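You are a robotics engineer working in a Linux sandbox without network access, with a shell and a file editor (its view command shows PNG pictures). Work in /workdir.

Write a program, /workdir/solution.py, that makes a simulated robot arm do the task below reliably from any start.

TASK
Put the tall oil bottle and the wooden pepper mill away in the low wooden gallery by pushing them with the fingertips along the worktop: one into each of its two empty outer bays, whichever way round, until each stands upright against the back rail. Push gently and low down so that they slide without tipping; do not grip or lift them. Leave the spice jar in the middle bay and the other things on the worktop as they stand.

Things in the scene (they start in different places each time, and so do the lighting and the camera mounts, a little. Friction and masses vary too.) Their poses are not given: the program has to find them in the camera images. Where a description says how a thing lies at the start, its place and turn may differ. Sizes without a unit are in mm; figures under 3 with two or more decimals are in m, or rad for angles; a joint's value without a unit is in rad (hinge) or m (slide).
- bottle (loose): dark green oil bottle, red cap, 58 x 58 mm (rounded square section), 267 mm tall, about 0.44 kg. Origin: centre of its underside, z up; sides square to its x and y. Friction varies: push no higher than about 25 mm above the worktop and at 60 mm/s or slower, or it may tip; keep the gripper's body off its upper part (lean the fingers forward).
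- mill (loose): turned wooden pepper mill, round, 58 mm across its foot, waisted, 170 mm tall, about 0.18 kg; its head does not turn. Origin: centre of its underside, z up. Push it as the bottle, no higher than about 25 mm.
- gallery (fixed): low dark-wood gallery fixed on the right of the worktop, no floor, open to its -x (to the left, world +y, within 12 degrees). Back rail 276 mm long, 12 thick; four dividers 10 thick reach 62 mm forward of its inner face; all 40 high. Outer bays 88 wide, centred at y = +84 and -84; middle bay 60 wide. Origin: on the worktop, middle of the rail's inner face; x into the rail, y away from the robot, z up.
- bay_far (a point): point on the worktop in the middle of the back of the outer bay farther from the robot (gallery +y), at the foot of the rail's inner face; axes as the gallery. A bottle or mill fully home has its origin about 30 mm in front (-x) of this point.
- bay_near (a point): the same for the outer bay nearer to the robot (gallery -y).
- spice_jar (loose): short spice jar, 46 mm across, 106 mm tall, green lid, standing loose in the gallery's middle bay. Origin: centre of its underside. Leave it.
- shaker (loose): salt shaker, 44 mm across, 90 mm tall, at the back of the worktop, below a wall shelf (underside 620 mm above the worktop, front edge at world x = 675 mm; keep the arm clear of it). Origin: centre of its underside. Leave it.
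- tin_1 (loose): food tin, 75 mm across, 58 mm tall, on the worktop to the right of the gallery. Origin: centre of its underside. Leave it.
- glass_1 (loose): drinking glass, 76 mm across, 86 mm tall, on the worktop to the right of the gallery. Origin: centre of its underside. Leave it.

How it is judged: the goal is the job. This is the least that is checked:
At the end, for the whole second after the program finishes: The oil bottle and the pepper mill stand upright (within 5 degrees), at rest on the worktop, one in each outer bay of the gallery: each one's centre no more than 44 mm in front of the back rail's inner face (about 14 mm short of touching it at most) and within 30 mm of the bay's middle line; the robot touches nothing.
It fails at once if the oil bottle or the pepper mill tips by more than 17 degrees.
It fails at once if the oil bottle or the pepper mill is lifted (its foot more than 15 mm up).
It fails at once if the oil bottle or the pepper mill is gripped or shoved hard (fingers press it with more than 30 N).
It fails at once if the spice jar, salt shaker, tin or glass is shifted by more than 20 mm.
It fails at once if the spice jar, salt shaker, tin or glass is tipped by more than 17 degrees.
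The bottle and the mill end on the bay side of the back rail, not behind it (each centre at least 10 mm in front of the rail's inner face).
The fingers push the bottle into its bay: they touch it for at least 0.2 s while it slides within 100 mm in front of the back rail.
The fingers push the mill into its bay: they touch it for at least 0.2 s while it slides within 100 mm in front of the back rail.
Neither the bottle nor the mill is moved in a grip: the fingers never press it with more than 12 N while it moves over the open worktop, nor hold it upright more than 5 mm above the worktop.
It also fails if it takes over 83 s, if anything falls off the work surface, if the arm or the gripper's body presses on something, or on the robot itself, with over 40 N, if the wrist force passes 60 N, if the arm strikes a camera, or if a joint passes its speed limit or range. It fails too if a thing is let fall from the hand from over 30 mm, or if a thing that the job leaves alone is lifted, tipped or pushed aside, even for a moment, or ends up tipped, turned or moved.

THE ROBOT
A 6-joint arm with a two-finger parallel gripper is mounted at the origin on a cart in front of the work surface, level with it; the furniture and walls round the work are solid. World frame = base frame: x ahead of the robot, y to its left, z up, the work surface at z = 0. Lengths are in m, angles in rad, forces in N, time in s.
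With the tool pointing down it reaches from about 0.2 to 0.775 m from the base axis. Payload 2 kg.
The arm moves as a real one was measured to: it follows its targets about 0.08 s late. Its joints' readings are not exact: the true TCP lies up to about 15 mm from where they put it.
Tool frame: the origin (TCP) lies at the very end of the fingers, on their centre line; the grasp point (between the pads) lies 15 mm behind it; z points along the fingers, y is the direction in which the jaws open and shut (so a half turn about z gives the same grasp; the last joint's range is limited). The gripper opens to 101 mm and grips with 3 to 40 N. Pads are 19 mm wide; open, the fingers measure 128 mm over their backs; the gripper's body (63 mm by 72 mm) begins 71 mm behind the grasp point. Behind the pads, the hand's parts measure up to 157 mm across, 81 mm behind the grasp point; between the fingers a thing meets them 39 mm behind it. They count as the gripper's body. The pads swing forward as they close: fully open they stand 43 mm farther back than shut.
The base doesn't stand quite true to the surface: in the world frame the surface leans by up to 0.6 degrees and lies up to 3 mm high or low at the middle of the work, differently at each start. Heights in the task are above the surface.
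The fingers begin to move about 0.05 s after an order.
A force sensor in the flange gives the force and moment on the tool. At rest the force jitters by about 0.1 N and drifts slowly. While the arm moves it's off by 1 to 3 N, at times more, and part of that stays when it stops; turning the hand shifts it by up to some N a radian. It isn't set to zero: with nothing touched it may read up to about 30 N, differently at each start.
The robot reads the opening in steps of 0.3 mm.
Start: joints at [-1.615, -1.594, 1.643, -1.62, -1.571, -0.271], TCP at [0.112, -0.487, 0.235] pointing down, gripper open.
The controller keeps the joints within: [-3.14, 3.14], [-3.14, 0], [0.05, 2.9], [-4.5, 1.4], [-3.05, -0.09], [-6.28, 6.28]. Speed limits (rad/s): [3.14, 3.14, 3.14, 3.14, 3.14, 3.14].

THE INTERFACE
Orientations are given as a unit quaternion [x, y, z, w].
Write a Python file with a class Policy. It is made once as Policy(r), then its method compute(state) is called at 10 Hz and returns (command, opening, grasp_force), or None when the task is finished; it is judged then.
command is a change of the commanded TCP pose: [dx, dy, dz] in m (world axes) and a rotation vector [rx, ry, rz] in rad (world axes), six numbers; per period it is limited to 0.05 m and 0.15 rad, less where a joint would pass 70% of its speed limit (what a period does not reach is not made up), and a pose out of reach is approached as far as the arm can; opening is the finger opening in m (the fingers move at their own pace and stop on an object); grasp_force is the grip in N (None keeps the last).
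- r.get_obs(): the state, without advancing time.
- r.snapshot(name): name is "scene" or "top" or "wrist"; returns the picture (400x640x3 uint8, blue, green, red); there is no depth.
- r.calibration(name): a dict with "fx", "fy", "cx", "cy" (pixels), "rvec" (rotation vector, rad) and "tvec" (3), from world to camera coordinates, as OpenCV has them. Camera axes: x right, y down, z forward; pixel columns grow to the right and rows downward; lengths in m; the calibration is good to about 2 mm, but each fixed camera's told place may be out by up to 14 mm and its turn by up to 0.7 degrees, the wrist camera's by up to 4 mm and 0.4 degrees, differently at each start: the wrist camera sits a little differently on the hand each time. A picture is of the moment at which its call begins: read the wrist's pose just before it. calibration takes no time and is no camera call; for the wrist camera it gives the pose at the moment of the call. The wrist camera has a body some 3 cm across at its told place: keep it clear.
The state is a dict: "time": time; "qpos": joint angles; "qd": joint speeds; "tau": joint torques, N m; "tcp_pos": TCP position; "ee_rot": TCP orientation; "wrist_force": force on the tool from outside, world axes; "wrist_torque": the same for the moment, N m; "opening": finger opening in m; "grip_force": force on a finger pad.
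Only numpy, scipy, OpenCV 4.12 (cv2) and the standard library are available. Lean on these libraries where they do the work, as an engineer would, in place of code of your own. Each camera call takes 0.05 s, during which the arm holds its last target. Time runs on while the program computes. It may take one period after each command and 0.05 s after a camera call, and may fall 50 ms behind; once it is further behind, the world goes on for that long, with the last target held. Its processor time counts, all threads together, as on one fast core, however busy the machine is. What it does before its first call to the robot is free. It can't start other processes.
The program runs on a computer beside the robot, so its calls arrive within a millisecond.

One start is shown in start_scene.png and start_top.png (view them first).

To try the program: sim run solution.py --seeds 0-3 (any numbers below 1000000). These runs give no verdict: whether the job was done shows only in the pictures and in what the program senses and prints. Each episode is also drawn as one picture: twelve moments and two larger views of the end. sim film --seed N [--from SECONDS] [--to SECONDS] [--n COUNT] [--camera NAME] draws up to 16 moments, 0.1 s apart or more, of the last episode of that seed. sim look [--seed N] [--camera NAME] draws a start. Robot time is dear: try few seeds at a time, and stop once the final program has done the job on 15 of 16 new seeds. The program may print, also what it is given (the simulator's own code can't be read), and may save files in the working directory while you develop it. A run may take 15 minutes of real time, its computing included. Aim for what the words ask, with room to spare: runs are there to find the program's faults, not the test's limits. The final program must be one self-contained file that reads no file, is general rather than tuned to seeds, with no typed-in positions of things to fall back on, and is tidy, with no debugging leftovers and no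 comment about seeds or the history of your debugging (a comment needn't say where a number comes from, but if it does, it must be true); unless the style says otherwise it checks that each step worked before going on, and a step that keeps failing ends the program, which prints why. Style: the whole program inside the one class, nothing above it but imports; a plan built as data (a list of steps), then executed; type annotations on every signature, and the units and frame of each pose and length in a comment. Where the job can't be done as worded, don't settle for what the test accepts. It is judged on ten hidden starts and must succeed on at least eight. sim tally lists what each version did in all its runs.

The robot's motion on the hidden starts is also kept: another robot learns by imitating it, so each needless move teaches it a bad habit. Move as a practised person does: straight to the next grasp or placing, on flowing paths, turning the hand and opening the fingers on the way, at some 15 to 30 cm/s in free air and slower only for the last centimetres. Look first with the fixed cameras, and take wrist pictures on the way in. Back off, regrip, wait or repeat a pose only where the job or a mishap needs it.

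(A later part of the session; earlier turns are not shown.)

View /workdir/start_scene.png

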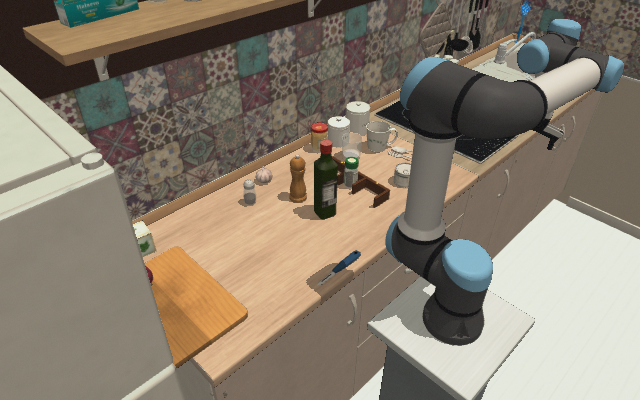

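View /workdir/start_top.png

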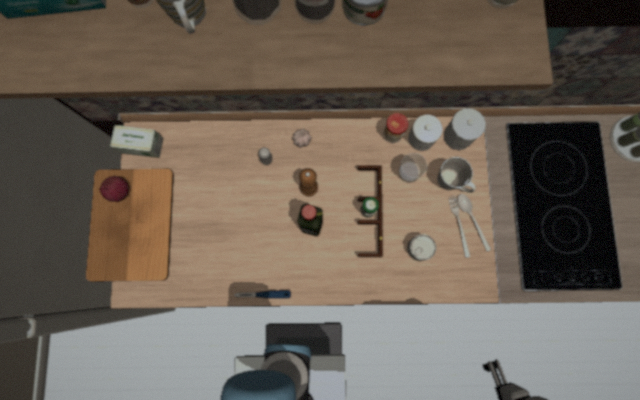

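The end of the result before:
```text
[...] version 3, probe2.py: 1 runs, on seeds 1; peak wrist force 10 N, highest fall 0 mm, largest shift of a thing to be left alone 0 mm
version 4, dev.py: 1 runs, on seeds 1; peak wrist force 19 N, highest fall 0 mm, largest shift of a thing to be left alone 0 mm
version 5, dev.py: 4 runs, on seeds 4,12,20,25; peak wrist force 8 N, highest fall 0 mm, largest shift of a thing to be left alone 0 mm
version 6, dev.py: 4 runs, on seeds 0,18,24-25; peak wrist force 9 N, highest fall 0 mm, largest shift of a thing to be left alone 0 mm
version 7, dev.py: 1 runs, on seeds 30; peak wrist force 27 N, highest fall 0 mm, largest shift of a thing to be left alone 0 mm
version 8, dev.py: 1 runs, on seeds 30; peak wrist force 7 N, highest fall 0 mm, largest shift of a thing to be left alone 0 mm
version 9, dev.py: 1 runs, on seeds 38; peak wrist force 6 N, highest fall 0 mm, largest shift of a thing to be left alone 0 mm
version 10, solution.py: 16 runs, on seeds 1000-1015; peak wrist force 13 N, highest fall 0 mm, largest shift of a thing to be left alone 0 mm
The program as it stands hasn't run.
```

```bash
cd /workdir && sed -n 250,480p solution.py
```

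```bash
cd /workdir && sed -n 480,716p solution.py
```

View /workdir/s.png

```text
            profile = self.lookup(grey, place + steps[:, None] * normal + along).mean(0)
            best = 3 + np.argmax(np.convolve(np.diff(np.log(profile + 10)), np.ones(3), "same")[3:-3])
            return np.average(steps[best - 2:best + 3] + 0.5, weights=np.diff(profile)[best - 2:best + 3].clip(1e-3))

        row0, left0, right0 = self.FINGERS
        right = right0 - edge((right0, row0 + 28), (-1, -0.12), 6)
        row = row0 - edge((right + 22, row0), (0, -1), 4)
        left = left0 + edge((left0, row + 22), (1, -0.15), 10)
        right = right0 - edge((right0, row + 22), (-1, -0.12), 10)
        seen, told = (np.r_[(np.array([(a + b) / 2, v]) - model["c"]) / model["f"], 1.0] * (right0 - left0) / (b - a)
                      for v, a, b in ((row, left, right), self.FINGERS))
        shift = (seen - told) * self.FINGER_DEPTH
        if np.abs(shift).max() < 0.007:
            self.mount = shift

    @staticmethod
    def evidence(view: dict, kind: str) -> np.ndarray:
        """How much each pixel looks like a kind of thing; bare worktop, lit or shaded, is near zero."""
        blue, green, red = view["log"]
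        if kind == "mill":
            return np.clip(red - blue, 0, 0.5)
        if kind == "pale":
            return np.clip(blue - red, 0, 0.3)
        greenish, dark = 2 * green - red - blue, np.clip(-green - 0.45, 0, 0.8)
        if kind == "gallery":
            return dark + np.clip(2 * (red - blue), -0.5, 0.6)
        cap, body = np.clip(-greenish, 0, 0.6), np.maximum(dark + np.clip(2 * greenish, -0.2, 0.5), 0)
        return {"cap": cap, "body": body, "bottle": np.maximum(body, 3 * (cap - 0.2))}[kind]

    def placed(self, name: str, pose: np.ndarray) -> list[np.ndarray]:
        """A thing's convex pieces at a thing pose: m, world frame."""
        return [self.to_world(piece, pose) for piece in self.shapes[name]]

    def hulls(self, view: dict, pieces: list[np.ndarray]) -> list[tuple[np.ndarray, np.ndarray]]:
        """The rim of each piece that is in front of the camera: as world points (m) and as pixels."""
        rims = []
        for piece in pieces:
            if (piece @ view["R"][2] + view["t"][2]).min() > 0.02:
                uv = self.project(view, piece)
                order = cv2.convexHull(uv.astype(np.float32), returnPoints=False)[:, 0]
                rims.append((piece[order], uv[order]))
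        return rims

    def silhouette(self, view: dict, pieces: list[np.ndarray], grow: int = 0) -> np.ndarray:
        """Mask of the pixels that pieces (m, world frame) cover, grown by some pixels."""
        mask = np.zeros(view["image"].shape[:2], np.uint8)
        for _, uv in self.hulls(view, pieces):
            cv2.fillConvexPoly(mask, np.round(uv * 16).astype(np.int32), 1, shift=4)
        return cv2.dilate(mask, np.ones((2 * grow + 1,) * 2, np.uint8))

    def outline(self, view: dict, name: str, pose: np.ndarray, free: np.ndarray) -> tuple[np.ndarray, np.ndarray]:
        """World points (m) on the visible outline of a thing, and their outward normals in the picture."""
        pieces = self.placed(name, pose)
        rims = self.hulls(view, pieces)
        if not rims:
            return np.zeros((0, 3)), np.zeros((0, 2))
        start = np.vstack([points for points, _ in rims])
        edge = np.vstack([np.roll(points, -1, 0) - points for points, _ in rims])
        along = np.vstack([np.roll(uv, -1, 0) - uv for _, uv in rims])
        run = np.r_[0, np.cumsum(np.linalg.norm(edge, axis=1))]
        at = np.interp(np.arange(0.001, run[-1], 0.002), run, np.arange(len(run)))
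        index = at.astype(int)
        points = start[index] + edge[index] * (at - index)[:, None]
        normals = along[index, ::-1] * (1, -1) / np.linalg.norm(along[index], axis=1, keepdims=True)
        uv, mask = self.project(view, points), self.silhouette(view, pieces)
        keep = (self.lookup(free, uv) > 0) & (self.lookup(mask, uv + 1.5 * normals) == 0)
        keep &= (self.lookup(mask, uv + 4 * normals) == 0) & (self.lookup(view["free"], uv + 3 * normals) > 0)
        if name == "bottle" and np.linalg.norm(view["R"] @ pose[:3] + view["t"]) < 0.3:
            keep &= np.abs(points[:, 2] - pose[2] - 0.088) > 0.053      # close up, the labels stand proud
        return points[keep], normals[keep]

    def find_edges(self, view: dict, likeness: np.ndarray, uv: np.ndarray, normals: np.ndarray,
                   reach: int) -> tuple[np.ndarray, np.ndarray]:
        """Distance (pixels) along each normal to the thing's edge, and whether there is a clear one."""
        steps = np.arange(-reach - 3, reach + 4)
        rays = uv[:, None] + steps[:, None] * normals[:, None]
        drop = cv2.filter2D(self.lookup(likeness, rays), -1, np.array([[0.2, 0.4, 0.4, 0, -0.4, -0.4, -0.2]]))[:, 3:-3]
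        rows, best = np.arange(len(uv)), np.argmax(drop * (1 - 0.3 * (steps[3:-3] / reach) ** 2), axis=1)
        across = self.lookup(view["image"], rays)[rows[:, None], best[:, None] + np.arange(7)]
        inner, outer = across[:, :2].mean(1, keepdims=True), across[:, -2:].mean(1, keepdims=True)
        share = ((across[:, 1:6] - outer) * (inner - outer)).sum(2) / (((inner - outer) ** 2).sum(2) + 1e-6)
        return steps[best + 3] + np.clip(share.sum(1) - 2.5, -1.5, 1.5), drop[rows, best] > 0.25

    @staticmethod
    def tilted(view: dict, tilt: np.ndarray) -> dict:
        """The view as it is if the hand leans otherwise than told: tilt about world x and y (rad), at the TCP."""
        turned = view["R"] @ cv2.Rodrigues(np.r_[tilt, 0.0])[0]
        return {**view, "R": turned, "t": view["t"] + (view["R"] - turned) @ view["hand"][:3]}

    def fit(self, view: dict, name: str, evidence: np.ndarray, guess: np.ndarray, sigma: np.ndarray,
            free: np.ndarray, reaches: tuple) -> tuple[np.ndarray, float]:
        """Make a thing's outline meet the picture's edges; returns the result and the share of the outline that does.

        guess, its doubt sigma and the result are a thing pose followed by the view's tilt (rad).
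        reaches are the search distances (pixels) of the successive rounds.
        """
        inside = (self.silhouette(self.tilted(view, guess[4:]), self.placed(name, guess)) & free) > 0
        if inside.sum() < 100:
            return guess, 0.0
        likeness = np.clip(evidence / max(float(np.percentile(evidence[inside], 60)), 0.08), 0, 1)
        pose, agreement = guess, 0.0
        for reach in reaches:
            points, normals = self.outline(self.tilted(view, pose[4:]), name, pose, free)
            if len(points) < 25:
                return guess, 0.0
            own = self.to_local(points, pose)
            uv, *nudged = (self.project(self.tilted(view, p[4:]), self.to_world(own, p))
                           for p in pose + 1e-5 * np.eye(7, 6, -1))
            slope = ((np.array(nudged) - uv) * normals).sum(2).T / 1e-5
            offset, found = self.find_edges(view, likeness, uv, normals, reach)
            step, miss = np.zeros(6), offset
            for scale in np.geomspace(reach, 0.9, 8):
                weighted = slope.T * found / (1 + (miss / scale) ** 2) ** 2 / 4
                step = np.linalg.solve(weighted @ slope + np.diag(sigma ** -2.0),
                                       weighted @ offset + (guess - pose) / sigma ** 2)
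                miss = offset - slope @ step
            pose, agreement = pose + step, float(np.mean(found & (np.abs(miss) < 1.3)))
        return pose, agreement

    def slide(self, view: dict, name: str, evidence: np.ndarray, guess: np.ndarray, free: np.ndarray,
              distance: float) -> np.ndarray:
        """The guessed thing pose, slid up to a distance (m) over the worktop to where its silhouette matches best."""
        mask = self.silhouette(view, self.placed(name, guess)).astype(np.float32)[::2, ::2]
        template = (mask - cv2.GaussianBlur(mask, (0, 0), 4)) * free[::2, ::2]
        middle = guess[:3] + (0, 0, 0.03)
        slope = (self.project(view, middle + np.eye(3)[:2] * 1e-3) - self.project(view, middle)).T / 1e-3
        reach = int(np.clip(np.abs(slope).max() * distance / 2, 2, 40))
        padded = cv2.copyMakeBorder(cv2.pyrDown(evidence * free), *[reach] * 4, cv2.BORDER_REPLICATE)
        best = cv2.minMaxLoc(cv2.matchTemplate(padded, template, cv2.TM_CCORR))[3]
        return guess + np.r_[np.linalg.solve(slope, 2.0 * (np.array(best) - reach)), 0, 0]

    def survey(self) -> None:
        """Find the gallery, the bottle, the mill, the shaker and the glass with the top camera."""
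        view = self.take_picture("top")
        cell = 0.003                                # m; the grid covers the worktop, world frame
        grid = np.stack(np.meshgrid(np.arange(0.24, 0.9, cell), np.arange(-0.48, 0.42, cell), [0.0],
                                    indexing="ij"), -1)[:, :, 0]
        x, y = grid[..., 0], grid[..., 1]

        def section(picture: np.ndarray, height: float, radius: float) -> np.ndarray:
            level = self.lookup(picture, self.project(view, grid + (0, 0, height)))
            return cv2.GaussianBlur(level, (0, 0), 0.6 * radius / cell)

        def peak(score: np.ndarray) -> np.ndarray:
            return np.r_[grid[np.unravel_index(np.argmax(score), score.shape)], 0.0]

        def refine(name: str, guesses: list[np.ndarray], free: np.ndarray) -> np.ndarray:
            evidence, sigma = self.evidence(view, name), np.array([0.05, 0.05, 1e-5, 0.5, 1e-5, 1e-5])
            pose, agreement = max((self.fit(view, name, evidence, np.r_[guess, 0, 0], sigma, free, (4, 2, 2))
                                   for guess in guesses), key=lambda result: result[1])
            if agreement < 0.4:
                raise self.StepFailed(f"the top camera does not show the {name}")
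            self.things[name] = pose[:4]
            return free & (1 - self.silhouette(view, self.placed(name, pose), 1))

        level, matches = section(self.evidence(view, "gallery"), 0.035, 0.001), []
        for yaw in np.radians(np.arange(-104, -75, 2)):
            template = np.zeros((111, 61), np.float32)
            for piece in self.placed("gallery", np.array([0, 0, 0, yaw])):
                corners = np.round((piece[:, 1::-1] / cell + (30, 55)) * 16).astype(np.int32)
                cv2.fillConvexPoly(template, cv2.convexHull(corners), 1.0, shift=4)
            score = cv2.filter2D(level, -1, template - cv2.GaussianBlur(template, (0, 0), 3))
            score *= (x > 0.38) & (x < 0.7) & (y < 0.1)
            matches.append((score.max(), peak(score) + (0, 0, 0, yaw)))
        free = refine("gallery", [max(matches, key=lambda match: match[0])[1]], view["free"])

        into, along, _ = np.moveaxis(self.to_local(grid, self.things["gallery"]), -1, 0)      # m, gallery frame
        area = (into < -0.06) & (x > 0.33) & (x < 0.82) & (y > self.things["gallery"][1] + 0.06) & (y < 0.3)
        guess = peak(area * section(self.evidence(view, "cap"), 0.258, 0.017)
                     * section(self.evidence(view, "body"), 0.1, 0.04))
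        free = refine("bottle", [guess + (0, 0, 0, yaw) for yaw in np.arange(3) * np.pi / 6], free)
        warm = self.evidence(view, "mill") * free
        guess = peak(area * (np.minimum(section(warm, 0.135, 0.024), 2 * section(warm, 0.04, 0.027))
                             - section(warm, 0.135, 0.08)))
        free = refine("mill", [self.slide(view, "mill", warm, guess, free, 0.04)], free)
        pale = self.evidence(view, "pale") * free
        self.things["shaker"] = peak(area * (x > 0.6) * (y > -0.1) * section(pale, 0.05, 0.022))
        beside = ((np.abs(along) > 0.16) | (into > 0.04)) & (x > 0.58) & (x < 0.76) & (y > -0.41) & (y < -0.12)
        self.things["glass"] = peak(beside * section(pale, 0.03, 0.038))

    def in_sight(self, name: str) -> bool:
        """Whether the wrist camera now has most of a thing's foot in the picture and clear of the fingers."""
        points = np.array([(x, y, 0) for x in (-0.03, 0.03) for y in (-0.03, 0.03)])
        if name == "gallery":
            points = np.array([(x, y, 0) for x in (-0.06, 0.0) for y in self.DIVIDERS])
        model = self.camera(self.r.calibration("wrist"), self.mount)
        u, v = self.project(model, self.to_world(points, self.things[name])).T
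        return np.mean((np.abs(u - 320) < 300) & (v > 10) & (v < 215)) > 0.7

    def measure(self, view: dict, name: str, doubt: float, height_doubt: float) -> bool:
        """Update a thing pose from a wrist picture; False if the thing is not there.

        doubt and height_doubt (m) say how far off the pose may be, along the worktop and upwards.
        """
        if not self.sighted:
            doubt, height_doubt = 0.045, 0.008
        guess, evidence = self.things[name], self.evidence(view, name)
        others = [piece for other, pose in self.layout().items() if other != name and other in self.shapes
                  for piece in self.placed(other, pose)]
        level = self.tilted(view, self.tilt)
        free = view["free"] & (1 - self.silhouette(level, others, 7))
        turn_doubt = {"bottle": 0.2, "gallery": 0.02, "mill": 1e-3}[name]
        tilt_doubt = 0.02 if doubt > 0.01 else 0.008
        sigma = np.array([doubt / 2, doubt / 2, height_doubt, turn_doubt, tilt_doubt, tilt_doubt])
        result, agreement = guess, 0.0
        for turn in (0.0, 0.25, -0.25, 0.52, -0.52) if name == "bottle" and doubt > 0.01 else (0.0,):
            start = np.r_[self.slide(level, name, evidence, guess + (0, 0, 0, turn), free, doubt), self.tilt]
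            result, agreement = max((result, agreement), self.fit(view, name, evidence, start, sigma, free,
                                                                  (10, 5, 3, 2)), key=lambda found: found[1])
            if agreement > 0.8:
                break
        if agreement < 0.5:
            return False
        pose, self.tilt = result[:4], result[4:]
        if name not in self.sighted:                # the top camera's error is much the same for all things
            self.sighted.add(name)
            for other in self.things.keys() - self.sighted:
                self.things[other] = self.things[other] + np.r_[(pose - guess)[:3], 0]
        self.things[name] = pose
        return True

    # ------------------------------------------------------------------------------------------ planning

    def robot_spheres(self, hand: np.ndarray) -> tuple[np.ndarray, np.ndarray, np.ndarray]:
        """Spheres round the hand and the arm at hand poses: centres (m, world frame) and radii (m).

        The third result is the room (m) left to the limits of the arm's reach, between the camera and the
        forearm, and between the wrist and the upper arm.
        """
        # Lengths of the arm's links (m), and the shoulder's place (m, world frame).
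        upper, fore, offset, link, tool, shoulder = 0.425, 0.3922, 0.1333, 0.0997, 0.333, np.array([0, 0, 0.1625])
```

```text
        upper, fore, offset, link, tool, shoulder = 0.425, 0.3922, 0.1333, 0.0997, 0.333, np.array([0, 0, 0.1625])
        axes = self.tool_axes(hand)
        gripper = hand[..., None, :3] + self.HAND[:, :3] @ np.swapaxes(axes, -1, -2)
        wrist = hand[..., :3] - tool * axes[..., 2]
        radius = np.maximum(np.hypot(wrist[..., 0], wrist[..., 1]), offset + 1e-3)
        pan = np.arctan2(wrist[..., 1], wrist[..., 0]) - np.arcsin(offset / radius)
        side = np.stack([-np.sin(pan), np.cos(pan), 0 * pan], -1)
        outward = np.cross(axes[..., 2], side)
        outward /= np.linalg.norm(outward, axis=-1, keepdims=True)
        knee = wrist - link * outward
        forearm_end = knee - offset * side
        span = np.linalg.norm(forearm_end - shoulder, axis=-1, keepdims=True)
        line = (forearm_end - shoulder) / span
        along = np.minimum((span ** 2 + fore ** 2 - upper ** 2) / (2 * span), fore - 1e-4)
        to_elbow = -along * line + np.sqrt(np.abs(fore ** 2 - along ** 2)) * np.cross(line, side)
        elbow = forearm_end + to_elbow
        arm = np.stack([wrist - 0.015 * axes[..., 2], knee - 0.015 * outward, knee - offset / 2 * side,
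                        forearm_end - 0.015 * side] + [forearm_end + k * to_elbow for k in (0.17, 0.34, 0.51, 0.68)]
                       + [elbow - 0.15 * to_elbow, elbow, elbow + offset / 2 * side, elbow + offset * side,
                          0.82 * elbow + 0.18 * shoulder + offset * side], -2)
        camera_room = np.linalg.norm(arm[..., 2:, :] - gripper[..., -1:, :], axis=-1).min(-1) - 0.07
        near = np.concatenate([arm[..., :2, :], gripper[..., -5:, :]], -2) - (shoulder + offset * side)[..., None, :]
        bone = (elbow - shoulder)[..., None, :]
        near -= bone * np.clip((near * bone).sum(-1, keepdims=True) / upper ** 2, 0, 1)
        room = np.stack([span[..., 0] - 0.2, 0.8 - span[..., 0], radius - 0.19, camera_room,
                         np.linalg.norm(near, axis=-1).min(-1) - 0.105], -1)
        return np.concatenate([gripper, arm], -2), np.r_[self.HAND[:, 3], [0.052] * 8, [0.072] * 5], room

    def divider_posts(self) -> np.ndarray:
        """World points (m) along the dividers' centre lines."""
        return self.to_world(np.array([(x, y, 0) for y in self.DIVIDERS for x in (-0.057, -0.035, -0.012)]),
                             self.things["gallery"])

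    def cylinders(self, layout: dict[str, np.ndarray], skip: str = "") -> np.ndarray:
        """Rows (x, y, radius, top), m, world frame, of the cylinders round the standing things."""
        return np.array([(pose[0], pose[1], radius, pose[2] + height) for name, pose in layout.items()
                         if name != skip for radius, height in self.BULK.get(name, ())])

    def clearances(self, hand: np.ndarray, cylinders: np.ndarray, pushed: str = "") -> np.ndarray:
        """The robot's distance (m) at hand poses to each cylinder, each keep-out box and each of its own limits,
        and the arm's distance to the top of the thing that is being pushed."""
        centres, radii, room = self.robot_spheres(hand)
        if pushed:
            radius, height = self.BULK[pushed][-1]
            top = self.backed(hand, np.array([-self.REACH[pushed], height - self.HEIGHT - radius / 2]))[..., None, :3]
            to_top = (np.linalg.norm(centres - top, axis=-1) - radii - radius)[..., len(self.HAND):]
            room = np.concatenate([room, to_top.min(-1, keepdims=True)], -1)
        x, y, z = np.moveaxis(centres, -1, 0)[..., None]
        wide, high = np.hypot(x - cylinders[:, 0], y - cylinders[:, 1]) - cylinders[:, 2], z - cylinders[:, 3]
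        round_things = np.where((wide > 0) & (high > 0), np.hypot(wide, high), np.maximum(wide, high))
        past_gallery = [(0.28, -2.0, -1.0), (2.0, self.things["gallery"][1] - 0.04, 0.12)]     # tin, mug and jars
        lows, tops = np.transpose([past_gallery, *self.KEEP_OUT], (1, 2, 0))
        boxes = np.max([np.maximum(low - v, v - top) for v, low, top in zip((x, y, z), lows, tops)], axis=0)
        return np.concatenate([(np.concatenate([round_things, boxes], -1) - radii[:, None]).min(-2), room], -1)

    def optimise(self, terms: Callable[[np.ndarray], tuple[np.ndarray, np.ndarray]], start: np.ndarray,
                 rounds: int) -> tuple[np.ndarray, float]:
        """Minimise a batched function that gives (wishes, breaches of margins); returns the values and their cost."""
        def residuals(batch: np.ndarray) -> np.ndarray:
            wishes, breaches = terms(batch)
            return np.concatenate([wishes, np.maximum(breaches, 0)], -1)

        def jacobian(values: np.ndarray) -> np.ndarray:
            rows = residuals(values + np.eye(len(values) + 1, len(values)) * 1e-6)
            return (rows[:-1] - rows[-1]).T / 1e-6

        result = least_squares(lambda values: residuals(values[None])[0], start, jacobian, method="lm",
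                               x_scale=1.0, ftol=3e-3, max_nfev=rounds)
        return result.x, float(result.cost + self.BLOCKED * (terms(result.x[None])[1].max() > self.TOLERATED))

    def stroke_controls(self, stroke: dict, shape: np.ndarray, start: np.ndarray) -> np.ndarray:
        """Control points (x, y, z, heading), world frame, of a pushed thing's curve from a thing pose.

        shape holds, in m (angles times 0.1 m), the four inner points' departures from the straight line,
        then the headings at the start (for the round mill only) and at the end, and, where the stroke
        is not the final one, the end's place in the frame of the home pose.
        """
        home = self.home(stroke["bay"])
        first, last = start + np.zeros((len(shape), 4)), home + np.zeros((len(shape), 4))
        if stroke["thing"] == "mill":
            first[:, 3] = home[3] + 10 * shape[:, 12]
        else:
            first[:, 3] = stroke["face"] + self.wrap(first[:, 3] - stroke["face"], np.pi / 2)
        last[:, 3] += 10 * shape[:, 13]
        if not stroke["final"]:
            last[:, :3] = self.to_world(np.c_[shape[:, 14:16], np.zeros(len(shape))], home)
        controls = first[:, None] + np.linspace(0, 1, 6)[:, None] * (last - first)[:, None]
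        controls[:, 1:5, [0, 1, 3]] += shape[:, :12].reshape(-1, 4, 3) * (1, 1, 10)
        return controls

    def stroke_terms(self, stroke: dict, shape: np.ndarray, start: np.ndarray,
                     layout: dict[str, np.ndarray]) -> tuple[np.ndarray, np.ndarray]:
        """Wishes and breaches for a batch of stroke shapes: short, smooth, steady on both fingers, and clear."""
        name = stroke["thing"]
        controls = self.stroke_controls(stroke, shape, start)
        poses = self.bezier(controls, 25)
        move, heading = np.diff(poses, axis=1), (poses[:, 1:, 3] + poses[:, :-1, 3]) / 2
        ahead = move[..., 0] * np.cos(heading) + move[..., 1] * np.sin(heading)
        aside = move[..., 1] * np.cos(heading) - move[..., 0] * np.sin(heading)
        length = np.hypot(ahead, aside) + 1e-4
        # Where the line of the pushing force crosses the fingertips (m), for a foot with a 26 mm radius of gyration.
        lever = (0.026 ** 2 * move[..., 3] + self.HALF * aside) / length
        bends = np.diff(controls, 2, axis=1) * (1, 1, 0, 0.08)
        wishes = [12 * ahead, 12 * aside, 0.12 * aside / length, 8 * lever, 2.0 * move[..., 3],
                  4 * bends.reshape(len(shape), -1), 0.3 * shape[:, 12:13], 30 * shape[:, 13:14] * stroke["final"],
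                  300 * np.maximum(np.abs(lever) - 0.011 * ahead / length, 0),
                  8 * np.maximum(np.abs(aside) - 0.45 * ahead, 0) / length]

        # Distances (m) from the pushed thing's foot, and then from the robot, to what stands about.
        gaps = self.divider_posts()[:, :2] - poses[..., None, :2]
        c, s = np.cos(poses[..., 3:]), np.sin(poses[..., 3:])
        flat = self.HALF - self.CORNER[name]
        to_dividers = np.hypot(np.maximum(np.abs(gaps[..., 0] * c + gaps[..., 1] * s) - flat, 0),
                               np.maximum(np.abs(gaps[..., 1] * c - gaps[..., 0] * s) - flat, 0)
                               ).min(-1) - self.CORNER[name] - 0.005
        cylinders = self.cylinders(layout, name)
        to_things = (np.linalg.norm(poses[..., None, :2] - cylinders[:, :2], axis=-1) - cylinders[:, 2]).min(-1)
        low, high = self.KEEP_OUT[-3:, 0, :2], self.KEEP_OUT[-3:, 1, :2]
        to_strips = np.maximum(low - poses[..., None, :2], poses[..., None, :2] - high).max(-1).min(-1)
        to_things = np.minimum(to_things, np.minimum(to_strips, poses[..., 0] - 0.27) + 0.008)   # and the front edge
        hand = self.behind(poses[:, ::2], np.array([self.REACH[name], 0.0]))
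        hand = np.concatenate([hand, self.backed(hand[:, [0, -1]], self.GATE)], 1)
        posts = np.c_[self.divider_posts()[::3, :2], np.tile((0.005, layout["gallery"][2] + 0.04), (4, 1))]
        clear = self.clearances(hand, np.vstack([cylinders, posts]), name)
        clear[..., len(cylinders):len(cylinders) + 4] += 0.012     # the fingertips may come closer to the dividers
        breaches = [300 * (0.012 - to_dividers), 150 * (self.BULK[name][0][0] + 0.02 - to_things),
                    150 * (0.02 - clear.reshape(len(shape), -1))]
        return np.concatenate(wishes, -1), np.concatenate(breaches, -1)

    def plan_stroke(self, name: str, bay: str, face: float, layout: dict[str, np.ndarray]) -> tuple[float, list[dict]]:
        """The cost of pushing a thing home in one stroke that sets out with the heading face, and the stroke."""
        start, home = layout[name], self.home(bay)
        stroke = {"thing": name, "bay": bay, "face": face, "final": True}
        chord = home[:2] - start[:2]
        leaving, arriving = (np.linalg.norm(chord) * np.array([np.cos(a), np.sin(a)]) - chord for a in (face, home[3]))
        arch = np.c_[np.outer((0.15, 0.1, 0.03, 0), leaving) - np.outer((0, 0.1, 0.25, 0.2), arriving), np.zeros(4)]
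        results = []
        for inner in (arch.ravel(), np.zeros(12)):
            results.append(self.optimise(lambda batch: self.stroke_terms(stroke, batch, start, layout),
                                         np.r_[inner, (face - home[3]) / 10, 0.0], 20))
            if not 1.5 < results[0][1] < 3 * self.BLOCKED:       # good as it is, or hopeless
                break
        stroke["shape"], cost = min(results, key=lambda result: result[1])
        return cost, [stroke]

    def plan_pair(self, name: str, bay: str, face: float, layout: dict[str, np.ndarray]) -> tuple[float, list[dict]]:
        """As plan_stroke, with a first stroke that only brings the thing to a better place."""
        start, home = layout[name], self.home(bay)
        first = {"thing": name, "bay": bay, "face": face, "final": False}
        second = {**first, "face": face + np.copysign(np.pi / 2, home[3] - face), "final": True}

        def terms(batch: np.ndarray) -> tuple[np.ndarray, np.ndarray]:
            midway = self.stroke_controls(first, batch[:, :16], start)[:, -1]
            wishes, breaches = zip(self.stroke_terms(first, batch[:, :16], start, layout),
                                   self.stroke_terms(second, batch[:, 16:], midway, layout))
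            return np.hstack(wishes), np.hstack(breaches)

        end = self.to_local(start[:3] + 0.05 * np.array([np.cos(face), np.sin(face), 0.0]), home)
        shapes, cost = self.optimise(terms, np.r_[np.zeros(12), [(face - home[3]) / 10] * 2, end[:2], np.zeros(14)], 25)
        first["shape"], second["shape"] = shapes[:16], shapes[16:]
        midway = self.stroke_controls(first, shapes[None, :16], start)[0, -1]
        second["face"] = self.stroke_controls(second, shapes[None, 16:], midway)[0, 0, 3]
        return cost + 4, [first, second]

    def plan_thing(self, name: str, bay: str, layout: dict[str, np.ndarray], pairs: bool) -> tuple[float, list[dict]]:
        """The cheapest strokes that put a thing into a bay, trying several headings to set out with."""
        start, home = layout[name], self.home(bay)
        to_go, aside, _ = -self.to_local(start[:3], home)
        bearing = home[3] + np.arctan2(aside, max(to_go - 0.06, 0.03))      # towards the mouth of the bay
        nearest = bearing + (self.wrap(start[3] - bearing, np.pi / 2) if name == "bottle" else 0.0)
        faces = nearest + np.array([0, -1, 1]) * (np.pi / 2 if name == "bottle" else 0.7)
        best: tuple[float, list[dict]] = (np.inf, [])
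        for planner, widest, enough in [(self.plan_stroke, 1.6, 0.7), (self.plan_pair, 1.9, 5.0)][:1 + pairs]:
            for face in faces[np.abs(faces - bearing) < widest]:
                if best[0] > enough:
                    best = min(best, planner(name, bay, face, layout), key=lambda way: way[0])
        return best

    def stroke_gate(self, stroke: dict, start: np.ndarray, end: int) -> np.ndarray:
        """Hand pose at the gate of a stroke's first (end = 0) or last (end = -1) point."""
        pose = self.stroke_controls(stroke, stroke["shape"][None], start)[0, end]
        return self.backed(self.behind(pose, np.array([self.REACH[stroke["thing"]], 0.0])), self.GATE)

    def travel_controls(self, shape: np.ndarray, origin: np.ndarray, gate: np.ndarray, rising: bool) -> np.ndarray:
        """Control points (hand poses) of a move to a gate, which it enters along the slope of the flare.

        shape holds, in m (angles times 0.2 m), the three middle points' departures from the straight line and
        the lengths of the end tangents. A rising move leaves its origin along the slope of the flare too.
        """
        controls = origin + np.linspace(0, 1, 7)[:, None] * (gate - origin) + np.zeros((len(shape), 1, 1))
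        controls[:, 2:5] += shape[:, :15].reshape(-1, 3, 5) * (1, 1, 1, 5, 5)
        lengths, slope = 0.4 + np.exp(np.clip(20 * shape[:, 15:17], -5, 2)), self.GATE - self.FLARE
        controls[:, 5] = gate + lengths[:, 1:] * (self.backed(gate, slope) - gate)
        controls[:, 1] = (origin + lengths[:, :1] * (self.backed(origin, slope) - origin) if rising
                          else (origin + controls[:, 2]) / 2)
        return controls

    def plan_travel(self, origin: np.ndarray, gate: np.ndarray, layout: dict[str, np.ndarray],
                    rising: bool) -> tuple[np.ndarray, float]:
        """Shape and cost of a short, smooth move between hand poses that keeps clear of everything."""
        cylinders = self.cylinders(layout)
        share = np.linspace(0, 1, 24)[1:-1]
        extra = np.minimum(4 * np.minimum(share if rising else 1, 1 - share), 1)
        margin = 0.018 + (0.012 if rising else 0.027) * extra      # m; wider until the wrist camera has looked

        def terms(shape: np.ndarray) -> tuple[np.ndarray, np.ndarray]:
            controls = self.travel_controls(shape, origin, gate, rising)
            scale = (1, 1, 1, 0.3, 0.3)             # m per rad for the angles
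            hand = self.bezier(controls, 24)
            wishes = [5 * np.diff(hand, axis=1) * scale, 0.7 * np.diff(controls, 2, axis=1) * scale, shape[:, 15:],
                      8 * shape[:, 3:15:5]]
            if not rising:                          # on the way, the gallery should pass through the wrist picture
                towards = (layout["gallery"][:3] - hand[:, 8:19, None, :3]) @ self.tool_axes(hand[:, 8:19])
                up, across, depth = np.moveaxis(towards[:, :, 0] - self.HAND[-1, :3], -1, 0)
                outside = np.maximum(np.abs([up / depth + 0.2, across / depth]).T - (0.1, 0.42), 0)
                wishes.append(6 * np.linalg.norm(outside, axis=-1).min(0))
            clear = self.clearances(hand[:, 1:-1], cylinders)
            breaches = [150 * (margin[:, None] - clear), 150 * (gate[2] - 0.005 + 0.03 * extra - hand[:, 1:-1, 2])]
            return tuple(np.concatenate([a.reshape(len(shape), -1) for a in group], -1) for group in (wishes, breaches))

        guesses = np.array([np.r_[np.tile((dx, 0, dz, 0, 0), 3), 0, 0]
                            for dz in (0.05, 0.18, 0.3) for dx in (0.0, -0.1, 0.1)])
        wishes, breaches = terms(guesses)
        ways = []
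        for index in np.argsort((wishes ** 2).sum(1) + 0.02 * (np.maximum(breaches, 0) ** 2).sum(1))[:4]:
            ways.append(self.optimise(terms, guesses[index], 16))
            if ways[-1][1] < 2.5:
                break
        return min(ways, key=lambda way: way[1])

    def plan(self, rising: bool) -> list[dict]:
        """The steps that put away whatever is left: choose the bays and the order, then join up the strokes.

        Bays taken crosswise and then pairs of strokes are only considered while no cheap plan has been found.
        """
        names = sorted({"bottle", "mill"} - self.stowed.keys(), key=lambda name: self.things[name][0])
        bays = [bay for bay in self.BAYS if bay not in self.stowed.values()]
```

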